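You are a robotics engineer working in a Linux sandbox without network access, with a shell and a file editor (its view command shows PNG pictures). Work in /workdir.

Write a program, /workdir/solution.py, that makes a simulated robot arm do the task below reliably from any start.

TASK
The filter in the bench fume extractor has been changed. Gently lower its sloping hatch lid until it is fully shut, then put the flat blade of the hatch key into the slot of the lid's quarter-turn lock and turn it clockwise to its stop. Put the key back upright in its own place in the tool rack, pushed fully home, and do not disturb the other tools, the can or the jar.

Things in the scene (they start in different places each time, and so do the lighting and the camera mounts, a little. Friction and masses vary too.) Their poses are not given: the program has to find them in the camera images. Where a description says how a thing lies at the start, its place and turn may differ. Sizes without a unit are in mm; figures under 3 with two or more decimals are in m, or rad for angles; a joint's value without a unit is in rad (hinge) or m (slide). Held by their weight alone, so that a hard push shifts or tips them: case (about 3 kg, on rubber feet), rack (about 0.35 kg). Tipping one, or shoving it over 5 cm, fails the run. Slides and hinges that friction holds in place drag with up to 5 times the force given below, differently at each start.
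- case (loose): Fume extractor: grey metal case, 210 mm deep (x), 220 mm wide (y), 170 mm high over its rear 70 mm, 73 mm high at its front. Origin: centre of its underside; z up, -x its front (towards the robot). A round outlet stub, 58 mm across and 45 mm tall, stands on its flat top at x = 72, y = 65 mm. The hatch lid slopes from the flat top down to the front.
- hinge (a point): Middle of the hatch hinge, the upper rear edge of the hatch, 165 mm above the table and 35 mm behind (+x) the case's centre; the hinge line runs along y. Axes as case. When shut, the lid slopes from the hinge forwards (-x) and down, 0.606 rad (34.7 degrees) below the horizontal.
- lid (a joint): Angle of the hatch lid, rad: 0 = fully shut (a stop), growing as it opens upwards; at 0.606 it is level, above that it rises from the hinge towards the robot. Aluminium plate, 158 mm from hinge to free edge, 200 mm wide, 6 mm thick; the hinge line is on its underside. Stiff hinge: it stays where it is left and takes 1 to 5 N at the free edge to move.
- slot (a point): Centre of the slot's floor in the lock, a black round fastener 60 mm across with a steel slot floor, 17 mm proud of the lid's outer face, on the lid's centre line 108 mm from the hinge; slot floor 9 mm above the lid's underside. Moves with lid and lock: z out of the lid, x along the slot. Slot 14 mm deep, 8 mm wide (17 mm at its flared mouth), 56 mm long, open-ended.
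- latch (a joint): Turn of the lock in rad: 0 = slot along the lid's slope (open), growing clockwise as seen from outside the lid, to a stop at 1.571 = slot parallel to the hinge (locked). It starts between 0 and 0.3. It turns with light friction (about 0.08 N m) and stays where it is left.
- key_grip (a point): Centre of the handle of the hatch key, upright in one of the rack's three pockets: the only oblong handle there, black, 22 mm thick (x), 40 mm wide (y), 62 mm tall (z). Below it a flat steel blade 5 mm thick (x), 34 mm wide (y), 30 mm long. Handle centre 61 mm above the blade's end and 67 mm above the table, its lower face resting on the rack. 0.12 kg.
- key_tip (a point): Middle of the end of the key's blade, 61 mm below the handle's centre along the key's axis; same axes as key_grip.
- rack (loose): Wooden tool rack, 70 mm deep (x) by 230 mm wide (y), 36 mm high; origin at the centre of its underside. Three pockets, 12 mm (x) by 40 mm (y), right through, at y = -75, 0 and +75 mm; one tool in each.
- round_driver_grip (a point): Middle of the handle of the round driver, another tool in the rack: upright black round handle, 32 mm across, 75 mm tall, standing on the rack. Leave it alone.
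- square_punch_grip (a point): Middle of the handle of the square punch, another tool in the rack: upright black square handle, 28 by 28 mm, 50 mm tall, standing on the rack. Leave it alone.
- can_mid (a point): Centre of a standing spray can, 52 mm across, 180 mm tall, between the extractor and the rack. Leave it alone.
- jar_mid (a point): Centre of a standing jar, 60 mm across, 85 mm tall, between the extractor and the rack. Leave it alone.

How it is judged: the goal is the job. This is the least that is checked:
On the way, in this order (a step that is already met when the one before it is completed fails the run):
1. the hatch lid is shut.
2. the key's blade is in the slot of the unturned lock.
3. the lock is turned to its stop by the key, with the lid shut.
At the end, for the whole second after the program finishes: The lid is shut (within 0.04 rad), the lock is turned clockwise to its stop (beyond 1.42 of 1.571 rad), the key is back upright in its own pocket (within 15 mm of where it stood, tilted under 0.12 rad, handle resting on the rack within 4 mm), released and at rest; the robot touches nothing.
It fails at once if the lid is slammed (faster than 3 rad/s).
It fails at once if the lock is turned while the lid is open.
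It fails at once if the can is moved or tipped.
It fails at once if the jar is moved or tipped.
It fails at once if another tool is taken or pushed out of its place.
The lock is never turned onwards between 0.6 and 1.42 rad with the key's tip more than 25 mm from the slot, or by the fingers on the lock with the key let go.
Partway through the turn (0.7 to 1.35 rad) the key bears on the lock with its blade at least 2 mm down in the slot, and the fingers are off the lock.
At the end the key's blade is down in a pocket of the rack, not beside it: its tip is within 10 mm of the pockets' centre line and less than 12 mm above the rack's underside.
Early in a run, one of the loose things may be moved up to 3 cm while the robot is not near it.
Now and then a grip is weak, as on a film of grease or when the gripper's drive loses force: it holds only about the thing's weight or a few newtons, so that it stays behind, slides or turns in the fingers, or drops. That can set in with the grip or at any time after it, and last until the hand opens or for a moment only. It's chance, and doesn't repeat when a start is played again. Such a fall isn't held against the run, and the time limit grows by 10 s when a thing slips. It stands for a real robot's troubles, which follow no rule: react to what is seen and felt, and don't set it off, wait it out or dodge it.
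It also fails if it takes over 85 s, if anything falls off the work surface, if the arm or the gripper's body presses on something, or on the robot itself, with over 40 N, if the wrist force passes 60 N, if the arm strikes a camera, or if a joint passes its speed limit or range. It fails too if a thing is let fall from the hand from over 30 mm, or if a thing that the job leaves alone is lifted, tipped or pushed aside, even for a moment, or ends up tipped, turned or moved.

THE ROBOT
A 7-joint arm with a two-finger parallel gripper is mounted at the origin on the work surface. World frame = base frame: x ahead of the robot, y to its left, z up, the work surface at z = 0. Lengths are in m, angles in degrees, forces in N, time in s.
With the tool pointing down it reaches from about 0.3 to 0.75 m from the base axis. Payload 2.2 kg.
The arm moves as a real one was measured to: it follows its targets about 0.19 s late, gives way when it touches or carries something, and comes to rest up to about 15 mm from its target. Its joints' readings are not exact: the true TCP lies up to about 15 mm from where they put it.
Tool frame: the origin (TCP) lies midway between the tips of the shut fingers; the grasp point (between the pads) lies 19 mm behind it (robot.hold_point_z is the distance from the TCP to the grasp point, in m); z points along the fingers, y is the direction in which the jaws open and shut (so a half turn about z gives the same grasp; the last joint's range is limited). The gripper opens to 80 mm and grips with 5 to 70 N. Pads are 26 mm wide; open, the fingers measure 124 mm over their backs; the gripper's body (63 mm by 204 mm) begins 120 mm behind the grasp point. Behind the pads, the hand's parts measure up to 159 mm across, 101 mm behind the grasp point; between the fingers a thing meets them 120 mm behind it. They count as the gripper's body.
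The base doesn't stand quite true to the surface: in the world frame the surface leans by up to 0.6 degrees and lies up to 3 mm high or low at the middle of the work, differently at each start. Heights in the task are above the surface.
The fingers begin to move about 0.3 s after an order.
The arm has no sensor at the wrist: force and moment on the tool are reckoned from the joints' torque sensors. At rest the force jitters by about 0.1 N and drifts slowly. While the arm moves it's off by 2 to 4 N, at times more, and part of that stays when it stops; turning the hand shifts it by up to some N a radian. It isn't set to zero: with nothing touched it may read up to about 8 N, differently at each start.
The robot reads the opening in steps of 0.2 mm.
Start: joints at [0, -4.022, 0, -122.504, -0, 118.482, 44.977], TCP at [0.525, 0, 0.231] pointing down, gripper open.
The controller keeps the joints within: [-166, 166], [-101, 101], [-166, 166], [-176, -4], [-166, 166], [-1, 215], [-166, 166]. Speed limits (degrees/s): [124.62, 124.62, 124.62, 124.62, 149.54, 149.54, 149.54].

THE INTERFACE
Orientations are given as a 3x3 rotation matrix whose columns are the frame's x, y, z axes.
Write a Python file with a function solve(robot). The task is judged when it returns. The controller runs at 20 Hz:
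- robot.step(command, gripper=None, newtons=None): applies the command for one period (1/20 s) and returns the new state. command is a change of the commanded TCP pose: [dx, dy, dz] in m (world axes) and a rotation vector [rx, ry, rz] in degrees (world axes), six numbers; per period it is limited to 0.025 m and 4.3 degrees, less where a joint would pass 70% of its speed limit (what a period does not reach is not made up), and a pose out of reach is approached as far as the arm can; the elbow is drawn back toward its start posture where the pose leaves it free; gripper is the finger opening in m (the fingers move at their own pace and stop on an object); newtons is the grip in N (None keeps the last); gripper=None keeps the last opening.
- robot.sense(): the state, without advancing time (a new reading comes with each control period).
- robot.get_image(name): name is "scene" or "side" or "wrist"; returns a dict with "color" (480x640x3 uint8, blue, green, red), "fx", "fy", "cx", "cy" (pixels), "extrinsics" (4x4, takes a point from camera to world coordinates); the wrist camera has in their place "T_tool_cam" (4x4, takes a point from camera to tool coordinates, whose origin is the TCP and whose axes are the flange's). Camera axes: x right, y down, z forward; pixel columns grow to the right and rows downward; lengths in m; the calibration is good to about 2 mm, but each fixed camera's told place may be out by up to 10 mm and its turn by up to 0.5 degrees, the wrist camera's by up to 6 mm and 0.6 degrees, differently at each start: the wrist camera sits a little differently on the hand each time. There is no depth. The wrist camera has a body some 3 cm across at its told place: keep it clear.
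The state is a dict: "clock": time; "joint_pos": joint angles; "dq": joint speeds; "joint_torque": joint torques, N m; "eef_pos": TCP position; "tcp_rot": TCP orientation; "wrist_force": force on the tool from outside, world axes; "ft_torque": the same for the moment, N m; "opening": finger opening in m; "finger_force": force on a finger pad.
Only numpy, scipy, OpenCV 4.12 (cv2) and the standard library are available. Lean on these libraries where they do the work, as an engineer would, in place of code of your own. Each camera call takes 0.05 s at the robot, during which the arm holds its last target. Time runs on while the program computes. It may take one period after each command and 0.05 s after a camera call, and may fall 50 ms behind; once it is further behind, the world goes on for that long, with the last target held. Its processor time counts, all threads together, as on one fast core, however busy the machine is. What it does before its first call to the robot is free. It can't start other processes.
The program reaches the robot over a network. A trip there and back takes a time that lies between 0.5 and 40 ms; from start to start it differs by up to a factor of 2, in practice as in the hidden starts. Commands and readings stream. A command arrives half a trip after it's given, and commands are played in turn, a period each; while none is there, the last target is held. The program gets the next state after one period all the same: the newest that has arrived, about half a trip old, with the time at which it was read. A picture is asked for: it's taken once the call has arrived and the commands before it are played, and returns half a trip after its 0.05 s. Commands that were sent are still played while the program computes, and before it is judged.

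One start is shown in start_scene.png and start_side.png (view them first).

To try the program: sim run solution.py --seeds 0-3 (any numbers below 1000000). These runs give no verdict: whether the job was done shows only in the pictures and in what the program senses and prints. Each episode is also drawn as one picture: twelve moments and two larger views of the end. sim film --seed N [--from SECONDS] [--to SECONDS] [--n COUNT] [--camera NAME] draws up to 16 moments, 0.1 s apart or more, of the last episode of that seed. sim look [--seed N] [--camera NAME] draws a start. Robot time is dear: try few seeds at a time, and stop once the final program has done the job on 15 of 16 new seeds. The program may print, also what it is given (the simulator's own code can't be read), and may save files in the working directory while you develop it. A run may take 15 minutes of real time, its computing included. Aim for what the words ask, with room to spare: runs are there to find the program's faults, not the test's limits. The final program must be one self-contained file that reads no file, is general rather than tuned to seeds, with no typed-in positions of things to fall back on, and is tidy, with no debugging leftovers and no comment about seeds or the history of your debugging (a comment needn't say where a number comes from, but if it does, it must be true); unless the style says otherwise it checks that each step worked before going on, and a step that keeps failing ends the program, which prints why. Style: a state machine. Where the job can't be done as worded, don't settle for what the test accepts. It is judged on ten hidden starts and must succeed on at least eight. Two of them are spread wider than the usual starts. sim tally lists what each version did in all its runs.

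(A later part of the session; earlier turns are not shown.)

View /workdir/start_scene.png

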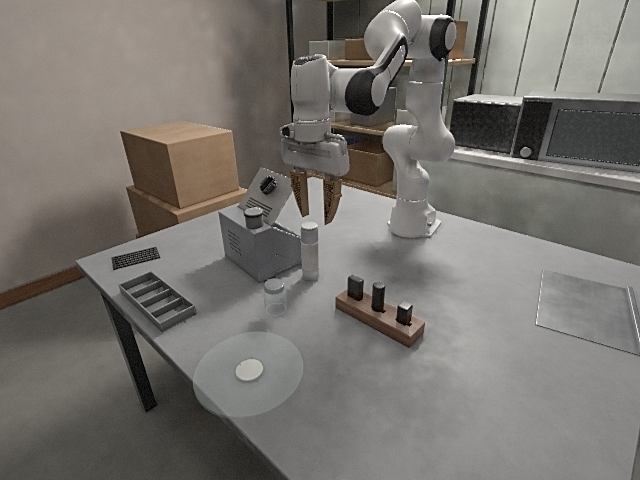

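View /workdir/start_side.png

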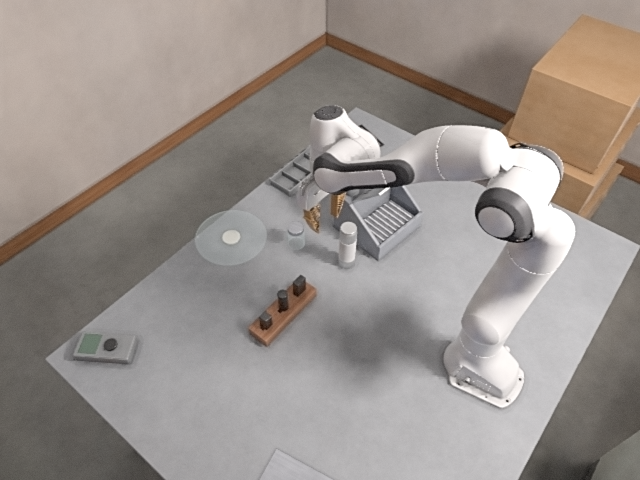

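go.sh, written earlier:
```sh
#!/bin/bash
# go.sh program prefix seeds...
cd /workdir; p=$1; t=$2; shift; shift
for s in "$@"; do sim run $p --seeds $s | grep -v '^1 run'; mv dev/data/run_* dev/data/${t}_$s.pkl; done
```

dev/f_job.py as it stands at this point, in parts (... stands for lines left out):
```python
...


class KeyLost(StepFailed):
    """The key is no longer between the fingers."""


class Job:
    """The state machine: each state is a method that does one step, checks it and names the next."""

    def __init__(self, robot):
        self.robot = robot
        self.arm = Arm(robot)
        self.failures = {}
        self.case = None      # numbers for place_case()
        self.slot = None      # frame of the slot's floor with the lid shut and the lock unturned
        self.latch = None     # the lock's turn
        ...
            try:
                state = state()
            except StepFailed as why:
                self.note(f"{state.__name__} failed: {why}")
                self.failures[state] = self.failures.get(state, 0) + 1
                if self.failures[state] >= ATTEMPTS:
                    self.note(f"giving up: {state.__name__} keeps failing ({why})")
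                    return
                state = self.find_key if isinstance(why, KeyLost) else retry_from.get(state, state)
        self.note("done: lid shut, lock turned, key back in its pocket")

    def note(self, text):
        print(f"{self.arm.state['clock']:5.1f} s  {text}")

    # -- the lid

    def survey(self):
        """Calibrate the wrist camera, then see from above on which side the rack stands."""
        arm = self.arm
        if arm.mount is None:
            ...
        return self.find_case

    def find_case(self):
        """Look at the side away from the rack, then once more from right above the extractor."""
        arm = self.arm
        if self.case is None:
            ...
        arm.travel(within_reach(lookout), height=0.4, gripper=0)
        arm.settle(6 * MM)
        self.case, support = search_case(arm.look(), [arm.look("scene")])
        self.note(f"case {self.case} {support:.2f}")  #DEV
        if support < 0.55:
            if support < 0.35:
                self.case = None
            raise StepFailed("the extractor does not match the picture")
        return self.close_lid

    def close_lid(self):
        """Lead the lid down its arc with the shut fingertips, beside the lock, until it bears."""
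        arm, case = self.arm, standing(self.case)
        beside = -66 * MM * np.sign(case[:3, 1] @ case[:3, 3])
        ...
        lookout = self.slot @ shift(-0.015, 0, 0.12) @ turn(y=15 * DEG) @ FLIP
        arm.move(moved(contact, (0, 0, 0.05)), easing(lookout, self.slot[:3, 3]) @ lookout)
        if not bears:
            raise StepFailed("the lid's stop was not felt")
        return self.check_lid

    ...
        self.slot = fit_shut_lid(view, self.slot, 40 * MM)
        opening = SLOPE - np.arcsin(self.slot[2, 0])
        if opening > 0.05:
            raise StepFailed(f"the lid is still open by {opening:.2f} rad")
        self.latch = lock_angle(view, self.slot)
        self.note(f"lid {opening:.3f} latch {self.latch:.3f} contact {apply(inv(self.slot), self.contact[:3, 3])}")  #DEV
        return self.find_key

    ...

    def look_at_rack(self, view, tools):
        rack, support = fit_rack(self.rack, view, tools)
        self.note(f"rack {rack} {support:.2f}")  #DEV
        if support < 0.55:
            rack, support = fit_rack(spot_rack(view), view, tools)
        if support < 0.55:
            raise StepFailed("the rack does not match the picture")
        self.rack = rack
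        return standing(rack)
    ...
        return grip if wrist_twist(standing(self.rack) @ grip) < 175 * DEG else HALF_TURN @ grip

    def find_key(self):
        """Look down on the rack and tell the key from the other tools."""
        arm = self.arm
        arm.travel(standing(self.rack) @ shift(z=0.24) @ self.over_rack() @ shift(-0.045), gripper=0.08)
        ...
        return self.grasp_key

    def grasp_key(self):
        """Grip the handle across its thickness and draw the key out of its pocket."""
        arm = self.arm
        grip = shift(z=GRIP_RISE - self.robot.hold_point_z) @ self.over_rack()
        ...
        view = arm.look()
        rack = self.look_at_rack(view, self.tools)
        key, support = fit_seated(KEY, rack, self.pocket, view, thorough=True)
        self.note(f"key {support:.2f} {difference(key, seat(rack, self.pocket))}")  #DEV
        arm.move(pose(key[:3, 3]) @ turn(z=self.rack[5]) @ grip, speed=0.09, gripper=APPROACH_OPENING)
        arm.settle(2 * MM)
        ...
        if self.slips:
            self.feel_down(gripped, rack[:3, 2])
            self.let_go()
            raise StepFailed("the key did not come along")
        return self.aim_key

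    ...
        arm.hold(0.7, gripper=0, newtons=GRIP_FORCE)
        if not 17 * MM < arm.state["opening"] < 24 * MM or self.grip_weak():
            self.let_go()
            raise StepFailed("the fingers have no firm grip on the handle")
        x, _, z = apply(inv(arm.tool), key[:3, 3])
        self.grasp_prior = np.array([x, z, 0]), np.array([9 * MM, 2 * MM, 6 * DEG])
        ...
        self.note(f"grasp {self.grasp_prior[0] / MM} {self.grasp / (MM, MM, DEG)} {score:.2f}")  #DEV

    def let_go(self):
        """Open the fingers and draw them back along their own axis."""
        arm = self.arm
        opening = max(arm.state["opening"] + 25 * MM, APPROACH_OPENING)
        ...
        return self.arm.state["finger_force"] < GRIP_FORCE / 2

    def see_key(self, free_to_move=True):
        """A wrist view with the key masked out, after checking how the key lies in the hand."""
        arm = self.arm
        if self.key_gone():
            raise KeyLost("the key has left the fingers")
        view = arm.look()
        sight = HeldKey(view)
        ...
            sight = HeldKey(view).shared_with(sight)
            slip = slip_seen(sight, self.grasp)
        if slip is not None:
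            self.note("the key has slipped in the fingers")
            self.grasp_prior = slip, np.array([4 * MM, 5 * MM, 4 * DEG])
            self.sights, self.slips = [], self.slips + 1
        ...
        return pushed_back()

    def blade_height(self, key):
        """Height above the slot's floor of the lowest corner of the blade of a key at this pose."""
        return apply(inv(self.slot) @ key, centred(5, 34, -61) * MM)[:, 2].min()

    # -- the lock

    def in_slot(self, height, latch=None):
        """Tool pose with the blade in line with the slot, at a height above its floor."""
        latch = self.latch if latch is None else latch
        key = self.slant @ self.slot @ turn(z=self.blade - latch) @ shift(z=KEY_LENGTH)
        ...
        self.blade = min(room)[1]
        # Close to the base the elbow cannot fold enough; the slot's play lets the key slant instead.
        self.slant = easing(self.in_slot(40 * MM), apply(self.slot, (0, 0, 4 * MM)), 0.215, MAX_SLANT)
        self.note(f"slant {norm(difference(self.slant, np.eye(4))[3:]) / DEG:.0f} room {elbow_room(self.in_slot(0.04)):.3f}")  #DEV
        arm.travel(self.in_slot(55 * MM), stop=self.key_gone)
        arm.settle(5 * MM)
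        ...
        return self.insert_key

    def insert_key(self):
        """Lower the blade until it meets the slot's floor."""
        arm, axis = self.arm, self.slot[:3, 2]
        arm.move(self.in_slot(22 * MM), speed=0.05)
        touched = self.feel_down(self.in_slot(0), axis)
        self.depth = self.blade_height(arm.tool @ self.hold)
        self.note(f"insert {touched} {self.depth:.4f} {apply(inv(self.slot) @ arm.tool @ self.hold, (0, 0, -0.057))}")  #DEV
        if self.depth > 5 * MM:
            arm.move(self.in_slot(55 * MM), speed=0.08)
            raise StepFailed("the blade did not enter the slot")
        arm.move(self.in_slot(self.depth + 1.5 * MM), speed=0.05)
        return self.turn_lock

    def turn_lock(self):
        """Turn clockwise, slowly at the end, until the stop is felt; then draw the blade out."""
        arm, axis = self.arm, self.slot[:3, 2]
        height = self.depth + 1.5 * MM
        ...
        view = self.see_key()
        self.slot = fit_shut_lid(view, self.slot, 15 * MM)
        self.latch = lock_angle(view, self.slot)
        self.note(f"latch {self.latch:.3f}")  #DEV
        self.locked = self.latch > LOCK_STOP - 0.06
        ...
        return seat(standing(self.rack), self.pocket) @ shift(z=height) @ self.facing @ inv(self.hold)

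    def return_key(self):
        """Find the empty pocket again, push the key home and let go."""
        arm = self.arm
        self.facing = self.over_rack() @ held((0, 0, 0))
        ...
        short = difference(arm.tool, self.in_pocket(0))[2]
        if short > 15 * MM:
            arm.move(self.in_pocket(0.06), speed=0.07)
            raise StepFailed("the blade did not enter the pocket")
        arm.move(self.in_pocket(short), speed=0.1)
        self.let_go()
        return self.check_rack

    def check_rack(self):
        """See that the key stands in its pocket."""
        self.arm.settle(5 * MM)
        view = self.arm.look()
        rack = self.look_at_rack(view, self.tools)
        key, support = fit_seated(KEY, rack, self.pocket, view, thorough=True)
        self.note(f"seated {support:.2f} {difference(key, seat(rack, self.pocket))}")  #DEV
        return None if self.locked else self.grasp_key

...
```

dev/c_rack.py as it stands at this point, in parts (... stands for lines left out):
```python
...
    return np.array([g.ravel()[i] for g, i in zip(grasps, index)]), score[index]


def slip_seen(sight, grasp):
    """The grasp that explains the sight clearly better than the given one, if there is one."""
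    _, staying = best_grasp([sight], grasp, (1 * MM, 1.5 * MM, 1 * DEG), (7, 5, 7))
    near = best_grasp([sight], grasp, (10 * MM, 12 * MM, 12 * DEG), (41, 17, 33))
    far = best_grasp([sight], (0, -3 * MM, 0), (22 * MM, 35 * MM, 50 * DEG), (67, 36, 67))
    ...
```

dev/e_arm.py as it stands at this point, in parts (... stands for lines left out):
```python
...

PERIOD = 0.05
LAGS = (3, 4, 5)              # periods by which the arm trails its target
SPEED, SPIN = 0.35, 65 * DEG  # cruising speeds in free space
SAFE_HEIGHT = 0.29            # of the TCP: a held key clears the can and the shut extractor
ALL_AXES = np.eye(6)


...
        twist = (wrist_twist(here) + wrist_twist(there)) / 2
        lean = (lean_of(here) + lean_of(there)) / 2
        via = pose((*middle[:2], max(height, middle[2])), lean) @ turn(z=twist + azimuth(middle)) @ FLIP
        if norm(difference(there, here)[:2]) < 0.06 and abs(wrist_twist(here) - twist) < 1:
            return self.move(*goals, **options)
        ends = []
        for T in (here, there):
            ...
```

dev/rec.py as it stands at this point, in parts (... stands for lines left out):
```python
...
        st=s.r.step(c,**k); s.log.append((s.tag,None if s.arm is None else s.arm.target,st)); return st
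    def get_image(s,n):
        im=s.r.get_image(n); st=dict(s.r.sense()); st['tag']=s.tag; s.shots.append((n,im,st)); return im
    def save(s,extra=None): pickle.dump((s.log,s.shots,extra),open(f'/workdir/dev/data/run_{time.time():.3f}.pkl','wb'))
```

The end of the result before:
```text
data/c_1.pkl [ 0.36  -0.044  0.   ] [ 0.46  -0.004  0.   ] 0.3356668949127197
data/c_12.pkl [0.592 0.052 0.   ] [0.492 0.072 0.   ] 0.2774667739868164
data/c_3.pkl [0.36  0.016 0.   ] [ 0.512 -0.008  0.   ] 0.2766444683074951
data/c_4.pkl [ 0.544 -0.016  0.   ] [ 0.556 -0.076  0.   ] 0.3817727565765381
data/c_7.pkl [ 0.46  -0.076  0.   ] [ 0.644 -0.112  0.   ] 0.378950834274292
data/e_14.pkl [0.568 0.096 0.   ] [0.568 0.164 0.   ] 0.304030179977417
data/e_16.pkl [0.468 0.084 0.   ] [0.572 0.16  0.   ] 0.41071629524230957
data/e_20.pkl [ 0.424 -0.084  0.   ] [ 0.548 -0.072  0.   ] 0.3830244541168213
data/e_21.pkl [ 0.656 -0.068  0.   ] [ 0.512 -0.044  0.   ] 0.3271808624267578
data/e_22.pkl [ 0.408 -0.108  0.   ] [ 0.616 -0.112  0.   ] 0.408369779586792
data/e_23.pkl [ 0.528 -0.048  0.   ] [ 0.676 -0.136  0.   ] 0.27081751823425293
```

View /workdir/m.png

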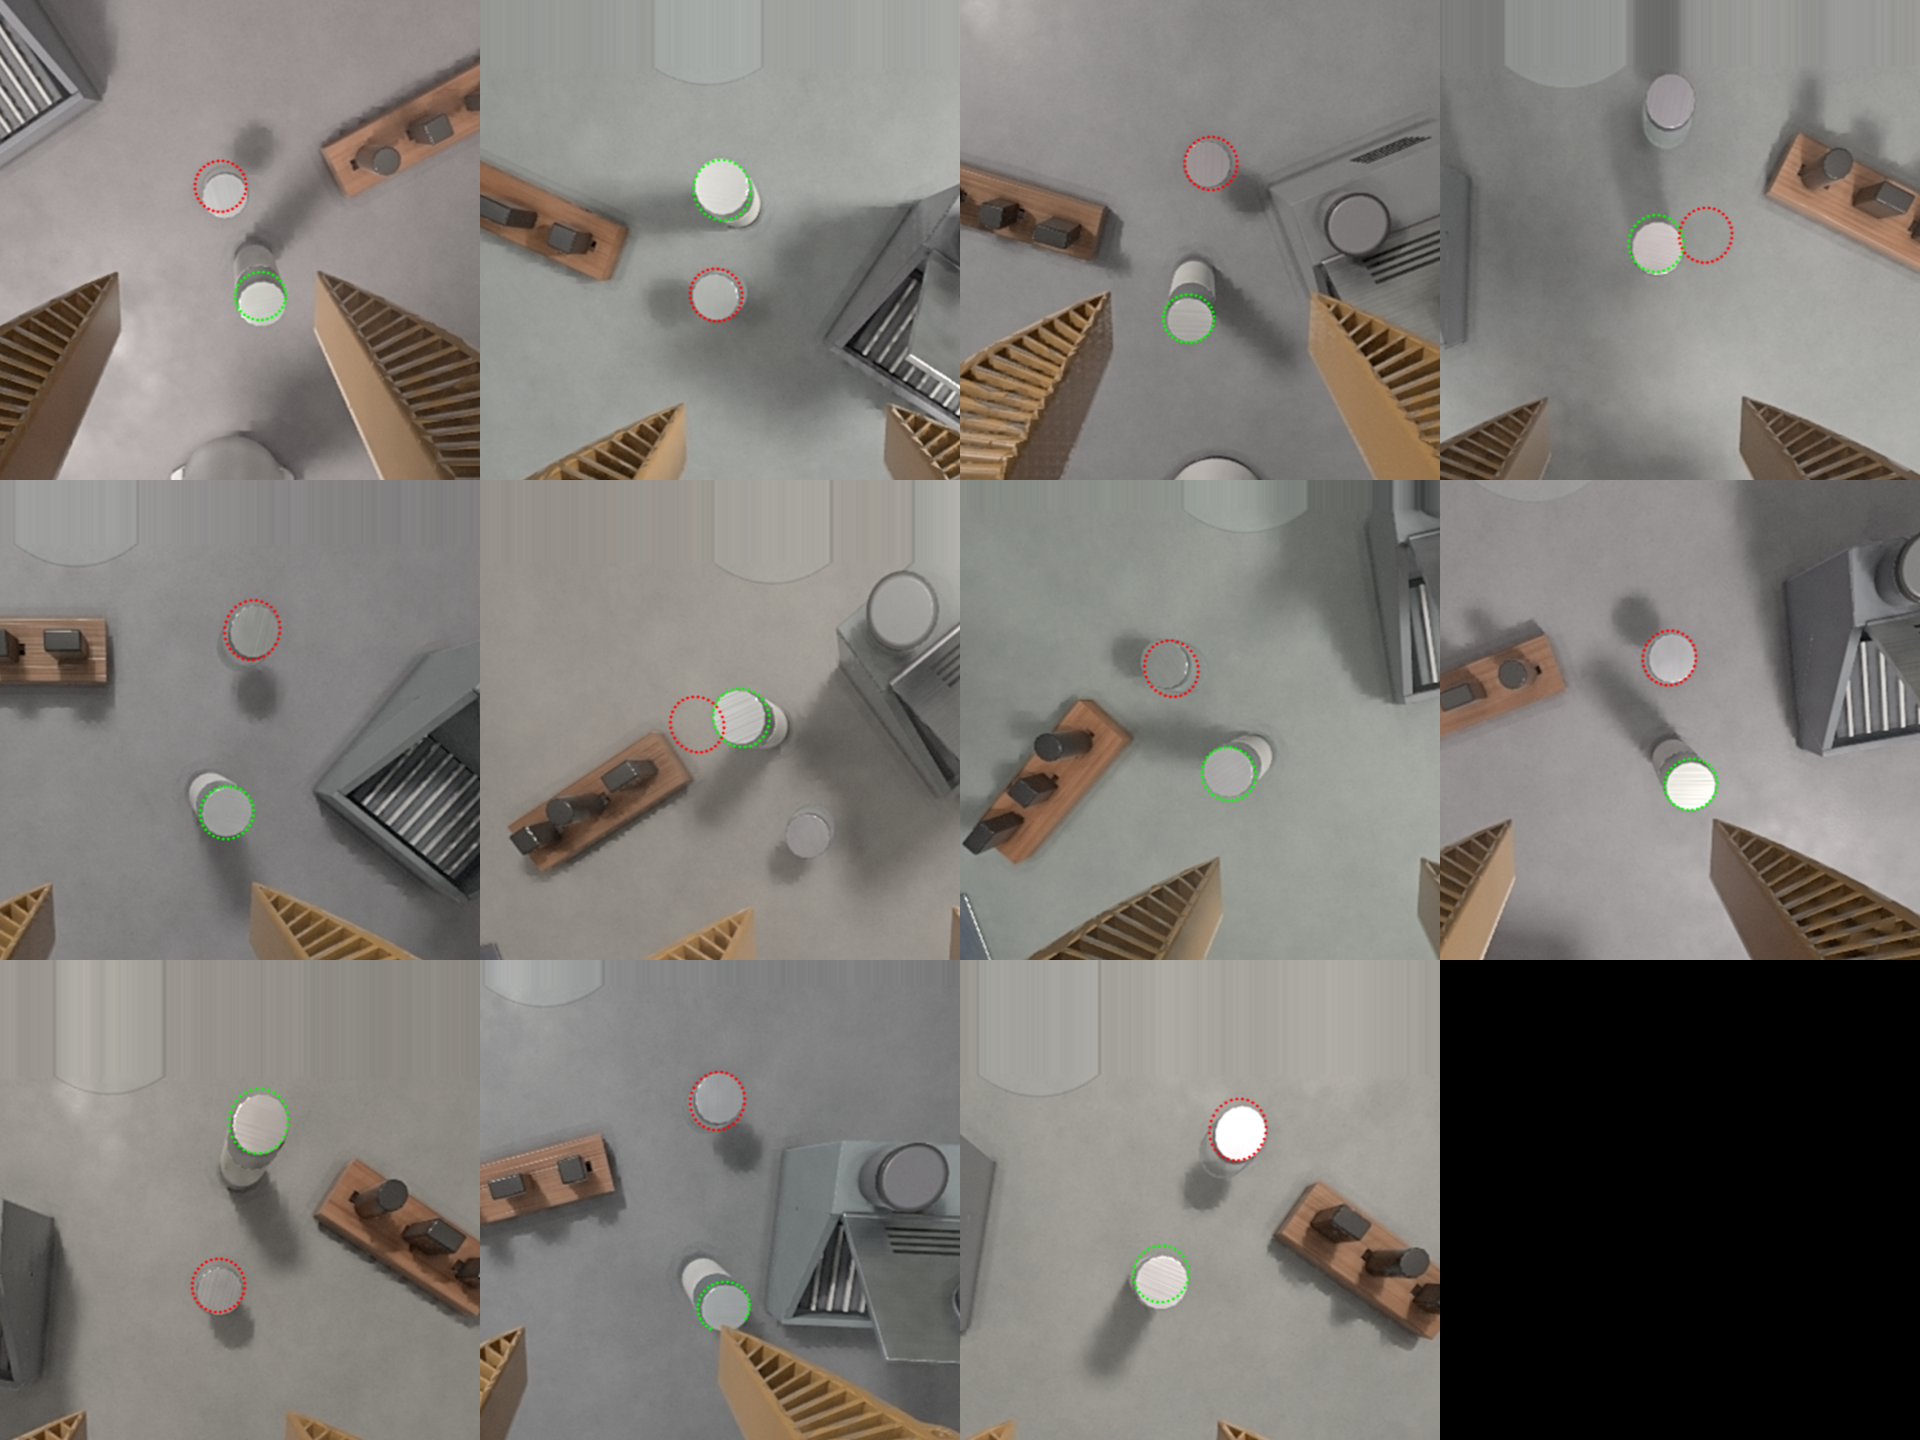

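```bash
cd /workdir/dev; cat > f_job.py <<'E'
from e_arm import *  #DEV


# ---------------------------------------------------------------- the job

GRIP_FORCE = 60
GRIP_RISE = 6 * MM            # of the grasp point above the handle's centre: the hand clears the can
FINGER_ROOM = 30 * MM         # opening beyond the handle's size on the way to and from it
MAX_SLANT = 16 * DEG          # of the key in the slot
PICK_SLANT = 45 * DEG         # of the fingers on a lying key that is to be stood up
ATTEMPTS = 4


class KeyLost(StepFailed):
    """The key is no longer between the fingers."""


class Job:
    """The state machine: each state is a method that does one step, checks it and names the next.

    survey > find_case > close_lid > check_lid > find_key > grasp_key > aim_key > insert_key >
    turn_lock > check_lock > return_key > check_rack. A key that keeps slipping is put back and
    gripped anew. A lost key leads to seek_key, and from there to grasp_key if it is in its pocket,
    to take_from_slot, or to pick_up_key (> lay_key > pick_up_key) > return_key.
    """

    def __init__(self, robot):
        self.robot = robot
        self.arm = Arm(robot)
        self.failures = {}
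        self.overviews = []   # wrist views from high up
        self.case = None      # numbers for place_case()
        self.slot = None      # frame of the slot's floor with the lid shut and the lock unturned
        self.latch = None     # the lock's turn
        self.locked = False
        self.blade = None     # heading of the key's frame against the slot: a quarter turn either way
        self.slant = None     # world motion that slants the key in the slot
        self.depth = None     # height above the slot's floor at which the blade stopped
        self.rack = None      # numbers for standing()
        self.tools = None     # the part in each pocket
        self.pocket = None    # y of the key's pocket
        self.hold = None      # the key's pose in the tool frame
        self.width = None     # of the handle between the fingers
        self.grasp = None     # numbers for held(); None for a key that was picked up lying
        self.grasp_prior = None
        self.sights = []      # of the held key since it last moved in the hand
        self.slips = 0        # seen since the fingers closed
        self.lying = None     # footing and side of a dropped key
        self.obstacles = None

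    def run(self):
        retry_from = {
            self.close_lid: self.find_case, self.check_lid: self.find_case,
            self.insert_key: self.aim_key, self.check_rack: self.seek_key,
            self.take_from_slot: self.seek_key, self.pick_up_key: self.seek_key,
        }
        state = self.survey
        while state:
            self.note(state.__name__)
            try:
                state = state()
            except StepFailed as why:
                self.note(f"{state.__name__} failed: {why}")
                self.failures[state] = self.failures.get(state, 0) + 1
                if self.failures[state] >= ATTEMPTS:
                    self.note(f"giving up: {state.__name__} keeps failing ({why})")
                    return
                state = self.seek_key if isinstance(why, KeyLost) else retry_from.get(state, state)
        self.note("done: lid shut, lock turned, key back in its pocket")

    def note(self, text):
        print(f"{self.arm.state['clock']:5.1f} s  {text}")

    def attempt(self, state):
        """How often this state has failed so far."""
        return self.failures.get(state, 0)

    # -- the lid

    def survey(self):
        """Calibrate the wrist camera, then see from above on which side the rack stands."""
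        arm = self.arm
        lookout = pose((0.46 + 0.07 * (0, 1, -1, 2)[self.attempt(self.survey)], 0, 0.45)) @ FLIP
        arm.move(moved(arm.target, (0, 0, max(0.32 - arm.target[2, 3], 0))), lookout)
        arm.hold(0.25)
        arm.mount = calibrate_mount(self.robot.get_image("wrist"))
        self.overviews.append(arm.look())
        self.rack = spot_rack(self.overviews[-1])
        return self.find_case

    def find_case(self):
        """Look at the side away from the rack, then once more from right above the extractor."""
        arm = self.arm
        if self.case is None:
            reach = 0.49 + 0.06 * (0, -1, 1, 0)[self.attempt(self.find_case)]
            arm.travel(pose((reach, -0.25 * np.sign(self.rack[1]), 0.47), (0, -7 * DEG, 0)) @ FLIP, gripper=0.08)
            arm.hold(0.25)
            self.overviews.append(arm.look())
            self.case, _ = search_case(self.overviews[-1], [arm.look("scene"), arm.look("side")])
        lookout = standing(self.case * (1, 1, 0, 0, 0, 1, 0)) @ pose((-0.1, 0, 0.41), (0, -5 * DEG, 0)) @ FLIP
        arm.travel(within_reach(lookout), height=0.4, gripper=0)
        arm.settle(6 * MM)
        self.case, support = search_case(arm.look(), [arm.look("scene")])
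        self.note(f"case {self.case} {support:.2f}")  #DEV
        if support < 0.55:
            if support < 0.35:
                self.case = None
            raise StepFailed("the extractor does not match the picture")
        return self.close_lid

    def close_lid(self):
        """Lead the lid down its arc with the shut fingertips, beside the lock, until it bears."""
        arm, case = self.arm, standing(self.case)
        beside = -66 * MM * np.sign(case[:3, 1] @ case[:3, 3])
        normal = lid_frame(case, 0)[:3, 2]
        lean = np.interp(norm(case[:2, 3]), (0.45, 0.65), (0, 14 * DEG))  # far off, it adds reach

        def touching(angle):
            rake = angle - SLOPE + lean
            corner = 13 * MM * abs(np.sin(rake))
            return lid_frame(case, angle) @ shift(-128 * MM, beside, 6 * MM + corner) @ turn(y=-rake) @ FLIP

        def pressing(newtons):
            before = arm.load
            return lambda: norm((arm.load - before)[:3]) > newtons

        first, slow, last = self.case[6] + 0.22, 0.22, -0.3
        start = touching(first)
        arm.move(within_reach(moved(start, (0, 0, 0.38 - start[2, 3]))), start, speed=0.3)
        bears = (arm.follow(lambda u: touching(first + u * (slow - first)), (first - slow) / 0.65, pressing(18))
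                 or arm.follow(lambda u: touching(slow + u * (last - slow)), (slow - last) / 0.22,
                               pressing(9), across(normal)))
        self.slot = lid_frame(case, 0) @ SLOT
        self.contact = arm.tool  #DEV
        lookout = self.slot @ shift(-0.015, 0, 0.12) @ turn(y=15 * DEG) @ FLIP
        arm.move(moved(arm.tool, (0, 0, 0.05)), easing(lookout, self.slot[:3, 3]) @ lookout)
        if not bears:
            raise StepFailed("the lid's stop was not felt")
        return self.check_lid

    def check_lid(self):
        """See that the lid is shut, and how the slot lies."""
        self.arm.settle(6 * MM)
        view = self.arm.look()
        self.slot = fit_shut_lid(view, self.slot, 40 * MM)
        opening = SLOPE - np.arcsin(self.slot[2, 0])
        if opening > 0.05:
            raise StepFailed(f"the lid is still open by {opening:.2f} rad")
        self.latch = lock_angle(view, self.slot)
        self.note(f"lid {opening:.3f} latch {self.latch:.3f} contact {apply(inv(self.slot), self.contact[:3, 3])}")  #DEV
        return self.find_key

    # -- taking the key

    def look_at_rack(self, view, with_key):
        """Refine the rack's pose from a close view."""
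        tools = [None if tool is KEY and not with_key else tool for tool in self.tools]
        rack, support = fit_rack(self.rack, view, tools)
        self.note(f"rack {rack} {support:.2f}")  #DEV
        if support < 0.5:
            rack, support = fit_rack(spot_rack(view), view, tools)
        if support < 0.5:
            raise StepFailed("the rack does not match the picture")
        self.rack = rack
        return standing(rack)

    def over_rack(self):
        """The tool's orientation in the rack's frame: jaws across the handle's thickness."""
        grip = turn(z=np.pi / 2) @ FLIP
        return grip if wrist_twist(standing(self.rack) @ grip) < 175 * DEG else HALF_TURN @ grip

    def find_key(self):
        """Look down on the rack and tell the key from the other tools."""
        arm = self.arm
        aside = 0.02 * self.attempt(self.find_key)
        arm.travel(standing(self.rack) @ shift(z=0.24) @ self.over_rack() @ shift(aside - 0.045), gripper=0.08)
        arm.settle(6 * MM)
        view = arm.look()
        self.overviews.append(view)
        self.rack, support = fit_rack(spot_rack(view), view, [PUNCH] * 3)
        self.tools, margin = identify_tools(view, standing(self.rack))
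        self.note(f"key in {self.tools.index(KEY)} margin {margin:.2f} rack {support:.2f}")  #DEV
        if support < 0.5 or margin < 0.1:
            raise StepFailed("the key cannot be told from the other tools")
        self.pocket = POCKETS[self.tools.index(KEY)]
        return self.grasp_key

    def grasp_key(self):
        """Grip the handle across its thickness and draw the key out of its pocket."""
        arm = self.arm
        grip = shift(z=GRIP_RISE - self.robot.hold_point_z) @ self.over_rack()
        hover = seat(standing(self.rack), self.pocket) @ shift(z=0.065) @ grip
        arm.travel(hover, height=0.21, gripper=0.07)
        arm.settle(3 * MM)
        view = arm.look()
        rack = self.look_at_rack(view, with_key=True)
        _, support = fit_seated(KEY, rack, self.pocket, view, thorough=True)
        self.note(f"key {support:.2f}")  #DEV
        if support < 0.5:
            raise KeyLost("the key is not standing in its pocket")
        self.take_upright(seat(rack, self.pocket), grip)
        gripped = arm.target
        arm.move(moved(gripped, (0, 0, 0.04)), speed=0.06)
        self.see_key()
        if self.slips:
            self.feel_down(gripped, rack[:3, 2])
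            self.let_go()
            raise StepFailed("the key did not come along")
        return self.aim_key

    def take_upright(self, key, grip):
        """Lower the fingers over the handle of a key at this pose, centre them on it and grip."""
        arm = self.arm
        self.width = 22 * MM
        arm.move(key @ grip, speed=0.09, gripper=self.width + FINGER_ROOM)
        arm.settle(3 * MM)
        x, _, z = apply(inv(arm.tool), key[:3, 3])
        spread = np.array([12 * MM, 2 * MM, 6 * DEG])
        (x, _, _), _ = best_grasp([HeldKey(arm.look())], (x, z, 0), spread)
        key = pose(apply(arm.tool, (x, 0, z)))
        arm.move(arm.target @ shift(x), speed=0.1)
        self.close_fingers()
        self.grasp_prior = np.array([*apply(inv(arm.tool), key[:3, 3])[::2], 0]), spread * (0.7, 1, 1)
        self.sights = [HeldKey(arm.look())]
        self.grasp, _ = best_grasp(self.sights, *self.grasp_prior)
        self.hold = held(self.grasp)
        self.note(f"grasp {x / MM:.1f} {self.grasp_prior[0] / MM} {self.grasp / (MM, MM, DEG)}")  #DEV

    # -- handling the key

    def close_fingers(self):
        self.arm.hold(0.7, gripper=0, newtons=GRIP_FORCE)
        self.slips = 0
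        if abs(self.arm.state["opening"] - self.width) > 5 * MM or self.grip_weak():
            self.let_go()
            raise StepFailed("the fingers have no firm grip on the handle")

    def let_go(self):
        """Open the fingers and draw them back along their own axis."""
        self.arm.hold(0.5, NO_AXES, gripper=self.width + FINGER_ROOM)
        self.arm.move(self.arm.target @ shift(z=-0.07), speed=0.18)

    def key_gone(self):
        return self.arm.state["opening"] < 12 * MM

    def grip_weak(self):
        return self.arm.state["finger_force"] < GRIP_FORCE / 2

    def carry(self, goal):
        if self.key_gone() or self.arm.travel(goal, stop=self.key_gone):
            raise KeyLost("the key has left the fingers")
        self.arm.settle(5 * MM)

    def see_key(self, free_to_move=True):
        """A wrist view with the key masked out, after checking how the key lies in the hand."""
        if self.key_gone():
            raise KeyLost("the key has left the fingers")
        view = self.arm.look()
        if self.grasp is not None:
            view = self.follow_grasp(view, free_to_move)
        for part, T in whole_key(view.tool @ self.hold):
            mask_part(view, part, T)
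        return view

    def follow_grasp(self, view, free_to_move):
        """Refine the grasp by the view, or start it anew after a slip. Returns the latest view."""
        arm, sight = self.arm, HeldKey(view)
        leeway = (1 * MM, 1.5 * MM, 1 * DEG) if len(self.sights) > 1 else (3 * MM, 2 * MM, 6 * DEG)
        slip = slip_seen(sight, self.grasp, leeway)
        if slip is not None and free_to_move:  # make sure, against another background
            arm.move(arm.target @ shift(z=-18 * MM), speed=0.1)
            arm.settle(5 * MM)
            if self.key_gone():
                raise KeyLost("the key has left the fingers")
            view = arm.look()
            sight = HeldKey(view).shared_with(sight)
            slip = slip_seen(sight, self.grasp, leeway)
        if slip is not None:
            self.note("the key has slipped in the fingers")
            self.grasp_prior = slip, np.array([4 * MM, 5 * MM, 4 * DEG])
            self.sights, self.slips = [], self.slips + 1
        self.sights.append(sight)
        self.grasp, _ = best_grasp(self.sights, *self.grasp_prior)
        self.hold = held(self.grasp)
        self.note(f"held {self.grasp / (MM, MM, DEG)} {slip_seen.last[0]:.2f} {slip_seen.last[1].round(1)} {slip_seen.last[2]:.2f} {arm.state['opening']} {arm.state['finger_force']:.0f}")  #DEV
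        return view

    def feel_down(self, goal, axis, beyond=6 * MM):
        """Creep to the goal, and a little beyond, until something pushes back along the axis."""
        arm = self.arm
        before = np.mean(arm.loads[-5:], 0)

        def pushed_back():
            return (arm.load - before)[:3] @ axis > 6

        def overrun():
            return difference(goal, arm.tool)[:3] @ axis > beyond

        arm.move(moved(goal, -(beyond + 20 * MM) * axis), speed=0.028, trim=across(axis),
                 stop=lambda: pushed_back() or overrun() or self.key_gone())
        return pushed_back()

    # -- the lock

    def blade_height(self, key):
        """Height above the slot's floor of the lowest corner of the blade of a key at this pose."""
        return apply(inv(self.slot) @ key, centred(5, 34, -61) * MM)[:, 2].min()

    def in_slot(self, height, latch=None):
        """Tool pose with the blade in line with the slot, at a height above its floor."""
        latch = self.latch if latch is None else latch
        key = self.slant @ self.slot @ turn(z=self.blade - latch) @ shift(z=KEY_LENGTH)
        return moved(key, (height - self.blade_height(key)) * self.slot[:3, 2]) @ inv(self.hold)

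    def plan_turn(self):
        """Choose the way round that leaves the wrist room to turn, and the slant the elbow needs.

        Close to the base the elbow cannot fold enough to hold the key square to the lid, and
        the slot's play lets the key slant outwards instead.
        """
        self.slant, strain = np.eye(4), {}
        for blade in (np.pi / 2, -np.pi / 2):
            self.blade = blade
            strain[blade] = abs(wrist_twist(self.in_slot(0, (self.latch + LOCK_STOP) / 2)) - 45 * DEG)
        self.blade = min(strain, key=strain.get)
        self.slant = easing(self.in_slot(40 * MM), apply(self.slot, (0, 0, 4 * MM)), 0.215, MAX_SLANT)
        self.note(f"slant {norm(difference(self.slant, np.eye(4))[3:]) / DEG:.0f} room {elbow_room(self.in_slot(0.04)):.3f}")  #DEV

    def aim_key(self):
        """Bring the blade just above the slot."""
        self.plan_turn()
        self.carry(self.in_slot(55 * MM))
        self.slot = fit_shut_lid(self.see_key(), self.slot, 25 * MM)
        if self.grip_weak() or self.slips > 1:
            return self.return_key
        self.arm.move(self.in_slot(26 * MM), speed=0.07)
        self.arm.settle(2.5 * MM)
        self.slot = fit_shut_lid(self.see_key(), self.slot)
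        self.note(f"q {self.arm.state['joint_pos']}")  #DEV
        return self.insert_key

    def insert_key(self):
        """Lower the blade until it meets the slot's floor."""
        arm = self.arm
        arm.move(self.in_slot(22 * MM), speed=0.05)
        touched = self.feel_down(self.in_slot(0), self.slot[:3, 2])
        self.depth = self.blade_height(arm.tool @ self.hold)
        self.note(f"insert {touched} {self.depth:.4f} {apply(inv(self.slot) @ arm.tool @ self.hold, (0, 0, -0.057))}")  #DEV
        if self.depth > 7 * MM or self.key_gone():
            arm.move(self.in_slot(55 * MM), speed=0.08)
            raise StepFailed("the blade did not enter the slot")
        arm.move(self.in_slot(self.depth + 1.5 * MM), speed=0.1)
        return self.turn_lock

    def turn_lock(self):
        """Turn clockwise, slowly at the end, until the stop is felt; then draw the blade out."""
        arm, axis, height = self.arm, self.slot[:3, 2], self.depth + 1.5 * MM
        first, slow, last = self.latch, LOCK_STOP + 2 * DEG, LOCK_STOP + 18 * DEG

        def resisting(moment):
            before = arm.load
            return lambda: ((arm.load - before)[3:] @ axis > moment or norm((arm.load - before)[:3]) > 25
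                            or arm.state["joint_pos"][6] > 163 or abs(arm.state["opening"] - 20 * MM) > 4 * MM)

        if not arm.follow(lambda u: self.in_slot(height, first + u * (slow - first)),
                          (slow - first) / (40 * DEG), resisting(1.4)):
            arm.follow(lambda u: self.in_slot(height, slow + u * (last - slow)),
                       (last - slow) / (11 * DEG), resisting(0.4))
        reached = wrapped(self.blade - heading(inv(self.slot) @ arm.tool @ self.hold) - 1) + 1
        self.note(f"turned {reached:.3f} {arm.state['joint_pos']}")  #DEV
        self.slips += arm.state["opening"] > 24 * MM  # the key has prised the fingers apart
        self.latch = min(reached - 5 * DEG, LOCK_STOP)
        arm.move(self.in_slot(height), spin=30 * DEG)
        arm.move(self.in_slot(22 * MM), speed=0.06)
        return self.check_lock

    def check_lock(self):
        """Stand off a little to see that the lock is at its stop."""
        arm, aside = self.arm, 0.04 + 0.01 * self.attempt(self.check_lock)
        arm.move(self.in_slot(45 * MM), eased(self.in_slot(60 * MM) @ shift(-aside)), speed=0.2)
        arm.settle(7 * MM)
        view = self.see_key()
        self.slot = fit_shut_lid(view, self.slot, 20 * MM)
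        self.latch = lock_angle(view, self.slot)
        self.note(f"latch {self.latch:.3f}")  #DEV
        self.locked = self.latch > LOCK_STOP - 0.06
        if self.locked:
            return self.return_key
        self.failures[self.turn_lock] = self.attempt(self.turn_lock) + 1
        if self.attempt(self.turn_lock) >= ATTEMPTS:
            raise StepFailed("the lock does not turn to its stop")
        return self.aim_key

    # -- putting the key back

    def return_key(self):
        """Find the empty pocket again, push the key home and let go."""
        arm = self.arm
        if self.grasp is None:
            facing = max((np.eye(4), HALF_TURN), key=lambda f: self.ease_of(
                seat(standing(self.rack), self.pocket) @ f @ inv(self.hold)))
        else:
            facing = self.over_rack() @ held((0, 0, 0))
        grope = 3.5 * MM * (0, 1, -1, 2)[self.attempt(self.return_key)] * (self.slips > 0 or self.grasp is None)

        def in_pocket(height):
            key = seat(standing(self.rack), self.pocket) @ shift(z=height) @ facing
            return moved(key @ inv(self.hold), grope * np.cross(key[:3, 2], (key @ inv(self.hold))[:3, 1]))

        self.carry(in_pocket(0.07))
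        self.look_at_rack(self.see_key(), with_key=False)
        arm.move(in_pocket(0.043), speed=0.06)
        arm.settle(2.5 * MM)
        rack = self.look_at_rack(self.see_key(), with_key=False)
        arm.move(in_pocket(0.036), speed=0.025)
        arm.settle(1.2 * MM, 1.0)
        if not self.feel_down(in_pocket(0), rack[:3, 2]):
            self.see_key(free_to_move=False)
        short = difference(arm.tool, in_pocket(0))[2]
        self.note(f"seat {difference(arm.tool, in_pocket(0))}")  #DEV
        if short > 15 * MM:
            arm.move(in_pocket(0.06), speed=0.1)
            raise StepFailed("the blade did not enter the pocket")
        arm.move(in_pocket(short), speed=0.15, gripper=self.width + FINGER_ROOM)
        self.let_go()
        return self.check_rack if self.locked else self.grasp_key

    def check_rack(self):
        """See that the key stands in its pocket."""
        self.arm.settle(6 * MM)
        view = self.arm.look()
        rack = self.look_at_rack(view, with_key=True)
        key, support = fit_seated(KEY, rack, self.pocket, view, thorough=True)
        self.note(f"seated {support:.2f} {difference(key, seat(rack, self.pocket))}")  #DEV
        if support < 0.5:
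            raise StepFailed("the key is not standing in its pocket")
        return None

    # -- a lost key

    def seek_key(self):
        """Look for the key in the slot, in its pocket, and lying where it may have fallen."""
        arm = self.arm
        lost_at = arm.tool[:3, 3]
        at_lock = self.slant is not None and norm(lost_at - self.slot[:3, 3]) < 0.14
        arm.move(eased(arm.target @ shift(z=-0.03)), speed=0.2, gripper=0.08)
        if at_lock:
            arm.settle(5 * MM)
            if self.key_in_slot(arm.look()) is not None:
                return self.take_from_slot
        case = self.slot @ inv(SLOT) @ inv(lid_frame(np.eye(4), 0))
        rack, below_lid = standing(self.rack), apply(case, (-0.17, 0, 0))
        places = [below_lid if at_lock else lost_at, rack[:3, 3], below_lid, (rack[:3, 3] + case[:3, 3]) / 2]
        for place in places[self.attempt(self.seek_key):]:
            lookout = pose((*place[:2], 0.3), (0, 0, azimuth(place))) @ shift(-0.03) @ FLIP
            arm.travel(within_reach(eased(lookout)))
            arm.settle(7 * MM)
            view = arm.look()
            self.overviews.append(view)
            if norm(view.eye[:2] - rack[:2, 3]) < 0.2:
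                self.rack, support = max((self.rack, 0.55), fit_rack(self.rack, view, self.tools), key=lambda f: f[1])
                rack = standing(self.rack)
                if fit_seated(KEY, rack, self.pocket, view, thorough=True)[1] > 0.7:
                    return None if self.locked else self.grasp_key
            for tool, y in zip(self.tools, POCKETS):
                if tool is not KEY:
                    mask_part(view, PUNCH, seat(rack, y) @ shift(z=0.025 * (tool is DRIVER)))
            footing, side, support = search_lying(view, [
                (self.slot @ inv(SLOT) @ shift(-79 * MM, 0, 6 * MM), (79 * MM, 0.1)),
                (rack @ shift(z=RACK_TOP), (35 * MM, 115 * MM)), (shift(z=self.rack[2]), (0.9, 0.7))])
            self.note(f"lying {support:.2f} {None if footing is None else (footing[:3, 3], heading(footing), side is ON_BROAD_SIDE)}")  #DEV
            if support > 0.6:
                self.lying = footing, side
                self.map_obstacles(case, rack)
                return self.pick_up_key
        raise StepFailed("the key is nowhere to be seen")

    def key_in_slot(self, view):
        """The pose of a key that stands or leans in the slot, if the view shows one."""
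        self.slot = fit_shut_lid(view, self.slot, 15 * MM)
        foot = self.slot @ turn(z=self.blade - self.latch) @ shift(z=4 * MM)

        def place(q):
            return [(KEY, foot @ pose(q[:3], q[3:]) @ shift(z=KEY_LENGTH - 4 * MM))]

        starts = [(0, y * MM, 0, 0, lean * DEG, 0) for y in (-6, 0, 6) for lean in range(-20, 21, 5)]
        q, support = best_fit(place, starts, [1 * MM, 4 * MM, 1 * MM, 2 * DEG, 4 * DEG, 3 * DEG], view, (6, 3, 2))
        self.note(f"in slot {support:.2f} {q}")  #DEV
        return place(q)[0][1] if support > 0.6 else None

    def take_from_slot(self):
        """Grip the key where it stayed behind in the lock, and draw it out."""
        arm = self.arm
        key = self.key_in_slot(arm.look())
        if key is None:
            raise StepFailed("the key is no longer in the slot")
        grip = inv(held((0, GRIP_RISE - self.robot.hold_point_z, 0)))
        arm.move(key @ shift(z=0.06) @ grip, speed=0.15)
        self.take_upright(key, grip)
        arm.move(self.in_slot(2 * MM), speed=0.04, spin=25 * DEG)
        arm.move(self.in_slot(22 * MM), speed=0.06)
        return self.check_lock

    def map_obstacles(self, case, rack):
        """Boxes around everything the hand must keep clear of when it works low down."""
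        boxes = [(case @ shift(0.07), (70, 220, 215)), (case, (70, 220, 165)), (case @ shift(-0.07), (70, 220, 125)),
                 (rack, (70, 230, 36))]
        boxes += [(rack @ shift(y=y), (32, 32, 111 if tool is DRIVER else 86))
                  for tool, y in zip(self.tools, POCKETS) if tool is not KEY]
        for height in (180, 85):  # the can, then the jar; both have tops of about 52 mm
            place = pose(spot_round_top(self.overviews[-4:], 26, height, boxes))
            boxes.append((place, (66, 66, height + 5)))
            for view in self.overviews[-4:]:
                mask_part(view, Part(20).prism(circle(26, 0, n=8), circle(26, height, n=8)), place)
        self.note(f"can {boxes[-2][0][:2, 3]} jar {boxes[-1][0][:2, 3]}")  #DEV
        self.obstacles = boxes

    def ease_of(self, T):
        """The least margin, in m, by which tool pose T is clear of things and within the arm's range."""
        room, twist = elbow_room(T), abs(wrist_twist(T) - 45 * DEG)
        return min(clearance(T, self.obstacles), room - 0.21, 0.7 - room, 0.1 * (150 * DEG - twist))

    def lying_grips(self, footing, side, slant):
        """The two tool poses with the fingertips down on the surface astride a lying key's handle."""
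        grip = footing @ shift(6 * MM * np.sin(2 * slant), 0, 13 * MM * np.sin(slant)) @ turn(y=-slant) @ FLIP
        return grip @ HALF_TURN, grip

    def pick_up_key(self):
        """Grip the lying key: at a slant, to stand it up, if there is room, else from right above."""
        arm, (footing, side) = self.arm, self.lying
        self.width = (40 if side is ON_BROAD_SIDE else 22) * MM
        on_table = footing[2, 3] < self.rack[2] + 15 * MM
        for slant in (PICK_SLANT, 0) if on_table else (0,):
            ease = [min(self.ease_of(T), self.ease_of(T @ shift(z=-0.06)))
                    for T in self.lying_grips(footing, side, slant)]
            way = 0 if ease[0] > 20 * MM else int(np.argmax(ease))
            if ease[way] > 12 * MM:
                break
        self.note(f"pick slant {slant:.2f} way {way} ease {ease}")  #DEV
        if ease[way] < -5 * MM:
            raise StepFailed("the key lies where the hand has no room")
        arm.travel(self.lying_grips(footing, side, slant)[way] @ shift(z=-0.06), height=0.25,
                   gripper=self.width + FINGER_ROOM + 10 * MM)
        arm.settle(5 * MM)
        view = arm.look()
        footing = moved(footing, align(view, whole_key(footing @ side), 15 * MM) * (1, 1, 0.5))
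        footing, _, support = fit_lying(view, footing, side)
        self.note(f"close {support:.2f} {footing[:3, 3]} {heading(footing)}")  #DEV
        if support < 0.45:
            raise StepFailed("the lying key does not match the picture")
        grip, up = self.lying_grips(footing, side, slant)[way], footing[:3, 2]
        arm.move(moved(grip, 12 * MM * up), speed=0.1)
        self.feel_down(grip, up, 12 * MM)
        footing = moved(footing, up * (difference(arm.tool, grip)[:3] @ up))
        self.note(f"touch {difference(arm.tool, grip)}")  #DEV
        arm.move(moved(self.lying_grips(footing, side, slant)[way], 2 * MM * up), speed=0.1)
        self.close_fingers()
        self.grasp, self.hold = None, inv(arm.tool) @ footing @ side
        self.hold[1, 3] = 0
        arm.move(moved(arm.target, 0.03 * up), speed=0.1)
        return self.return_key if slant else self.lay_key

    def lay_key(self):
        """Lay the key down on a clear spot near the rack, where the fingers can take it at a slant."""
        arm, side, rack = self.arm, self.lying[1], standing(self.rack)
        spots = []
        for x, y, yaw in itertools.product(np.arange(0.34, 0.6, 0.04), np.arange(-0.42, 0.43, 0.06),
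                                           np.arange(0, 360, 45) * DEG):
            footing = pose((x, y, self.rack[2]), (0, 0, yaw))
            laying = footing @ side @ inv(self.hold)
            if gaps_to(footing[:3, 3][None], self.obstacles)[0] > 0.08 and self.ease_of(laying) > 25 * MM:
                grip = self.lying_grips(footing, side, PICK_SLANT)[0]
                if min(self.ease_of(grip), self.ease_of(grip @ shift(z=-0.06))) > 30 * MM:
                    turning = abs(wrist_twist(laying) - wrist_twist(arm.target)) + abs(wrist_twist(laying) - wrist_twist(grip))
                    turning += abs(wrist_twist(grip) - wrist_twist(rack @ FLIP))
                    way = norm(difference(laying, arm.target)[:2]) + norm(difference(laying, rack)[:2])
                    spots.append((way / SPEED + turning / SPIN, footing, laying))
        if not spots:
            raise StepFailed("there is no clear spot to lay the key on")
        _, footing, laying = min(spots, key=lambda s: s[0])
        self.note(f"lay at {footing[:3, 3]} {heading(footing)}")  #DEV
        self.carry(moved(laying, (0, 0, 0.022)))
        self.feel_down(laying, np.array([0, 0, 1.0]), 15 * MM)
        self.lying = moved(footing, difference(arm.tool, laying)[:3]), side
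        arm.move(moved(laying, (0, 0, difference(arm.tool, laying)[2])), speed=0.15)
        self.let_go()
        return self.pick_up_key


def solve(robot):
    Job(robot).run()
E
python3 - <<'E'
s=open('c_rack.py').read()
s=s.replace("def slip_seen(sight, grasp):","def slip_seen(sight, grasp, leeway):").replace("best_grasp([sight], grasp, (1 * MM, 1.5 * MM, 1 * DEG), (7, 5, 7))","best_grasp([sight], grasp, leeway, (13, 5, 19))")
s=s.replace("better than the given one, if there is one","better than any within `leeway` of this one")
open('c_rack.py','w').write(s)
s=open('e_arm.py').read()
s=s.replace("ALL_AXES = np.eye(6)","ALL_AXES, NO_AXES = np.eye(6), np.zeros((6, 6))").replace("SPEED, SPIN = 0.35, 65 * DEG","SPEED, SPIN = 0.38, 68 * DEG")
s=s.replace("""        if norm(difference(there, here)[:2]) < 0.06 and abs(wrist_twist(here) - twist) < 1:
            return self.move(*goals, **options)""","""        if norm(difference(there, here)[:2]) < 0.06 and abs(wrist_twist(here) - twist) < 0.5:
            return self.move(*goals, **options)""")
open('e_arm.py','w').write(s)
E
cat > x4.py <<'E'
# staged faults: the harness interferes with the gripper, the job only sees the effects
import sys; sys.path.insert(0,'/workdir/dev')
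from f_job import *
from rec import Rec
np.set_printoptions(precision=4,suppress=True,linewidth=200)
class Faulty(Rec):
    def __init__(s,r,plan):
        super().__init__(r); s.plan=plan; s.t0=None; s.done=False; s.n=0
    def step(s,c,**k):
        tag,delay,kind,dur=s.plan; now=s.r.sense()['clock']
        if s.t0 is None and s.tag==tag: s.t0=now+delay
        if s.t0 is not None and now>=s.t0 and not s.done:
            s.n+=1
            if s.n>dur or k.get('gripper',0)>0.03: s.done=True; k={'gripper':0,'newtons':60,**k}
            elif kind=='open': k={'gripper':0.027}
            else: k={'gripper':0,'newtons':5}
        return super().step(c,**k)
def solve(robot):
    r=Faulty(robot,eval(open('/workdir/dev/plan.txt').read())); j=Job(r); r.arm=j.arm; note=j.note
    def n(t):
        if ' ' not in t: r.tag=t
        note(t)
    j.note=n
    try: j.run()
    finally: r.save()
E
echo "('aim_key',1.3,'open',10)" > plan.txt; ./go.sh dev/x4.py f 22 | cut -c1-170
```

```text
seed 22: ran (35.38 s, 4.53 s of it while the program computed)
  peaks (forces smoothed over 0.04 s; joint_speed as a share of its limit): {'wrist_N': 13.9, 'joint_speed': 0.53}
  printed:
      0.0 s  survey
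      1.3 s  find_case
      5.4 s  case [ 0.4641 -0.3236  0.0027 -0.0033  0.0096 -0.0377  1.4119] 0.75
      5.4 s  close_lid
     12.1 s  check_lid
     13.3 s  lid 0.013 latch 0.245 contact [-0.0225  0.0593 -0.003 ]
     13.3 s  find_key
     16.3 s  key in 1 margin 0.24 rack 0.92
     16.3 s  grasp_key
     18.0 s  rack [ 0.5286  0.1325  0.0052 -0.0008 -0.0003  0.2622] 0.92
     18.0 s  key 0.74
     20.5 s  grasp 2.6 [  1.3454 -14.5557   0.    ] [  1.6954 -15.0557   0.4286]
     21.5 s  held [  1.6954 -15.0557   0.4286] 2.21 [  0.2 -13.6  -1.1] 2.44 0.01992 60
     21.5 s  aim_key
     21.5 s  slant 0 room 0.284
     23.8 s  aim_key failed: the key has left the fingers
     23.8 s  seek_key
     26.0 s  lying 0.77 (array([ 0.314 , -0.1702,  0.0037]), np.float64(0.47081984968390445), True)
     26.0 s  can [ 0.404 -0.104] jar [ 0.608 -0.108]
     26.0 s  pick_up_key
     26.0 s  pick slant 0.00 way 1 ease [np.float64(-0.03414206649776439), np.float64(-0.019247705430988905)]
     26.0 s  pick_up_key failed: the key lies where the hand has no room
     26.0 s  seek_key
     28.5 s  lying 0.83 (array([ 0.3147, -0.1699,  0.005 ]), np.float64(0.4787852980378128), True)
     28.5 s  can [ 0.4 -0.1] jar [0.792 0.108]
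     28.5 s  pick_up_key
     28.5 s  pick slant 0.00 way 1 ease [np.float64(-0.03352278900503456), np.float64(-0.017118557934333912)]
     28.5 s  pick_up_key failed: the key lies where the hand has no room
     28.5 s  seek_key
     30.9 s  lying 0.83 (array([ 0.3147, -0.1688,  0.005 ]), np.float64(0.4815705762705162), True)
     30.9 s  can [ 0.4 -0.1] jar [ 0.608 -0.1  ]
     30.9 s  pick_up_key
     30.9 s  pick slant 0.00 way 1 ease [np.float64(-0.0335087103691476), np.float64(-0.01758224325383175)]
     30.9 s  pick_up_key failed: the key lies where the hand has no room
     30.9 s  seek_key
     33.2 s  lying 0.96 (array([ 0.3146, -0.167 ,  0.0038]), np.float64(0.4658483228027153), True)
     33.2 s  can [ 0.4   -0.096] jar [ 0.32  -0.184]
     33.2 s  pick_up_key
     33.2 s  pick slant 0.00 way 1 ease [np.float64(-0.03551241793082967), np.float64(-0.02)]
     33.2 s  pick_up_key failed: the key lies where the hand has no room
     33.2 s  giving up: pick_up_key keeps failing (the key lies where the hand has no room)
seed 22 drawn, picture: /workdir/pics/film_37_22.png
```

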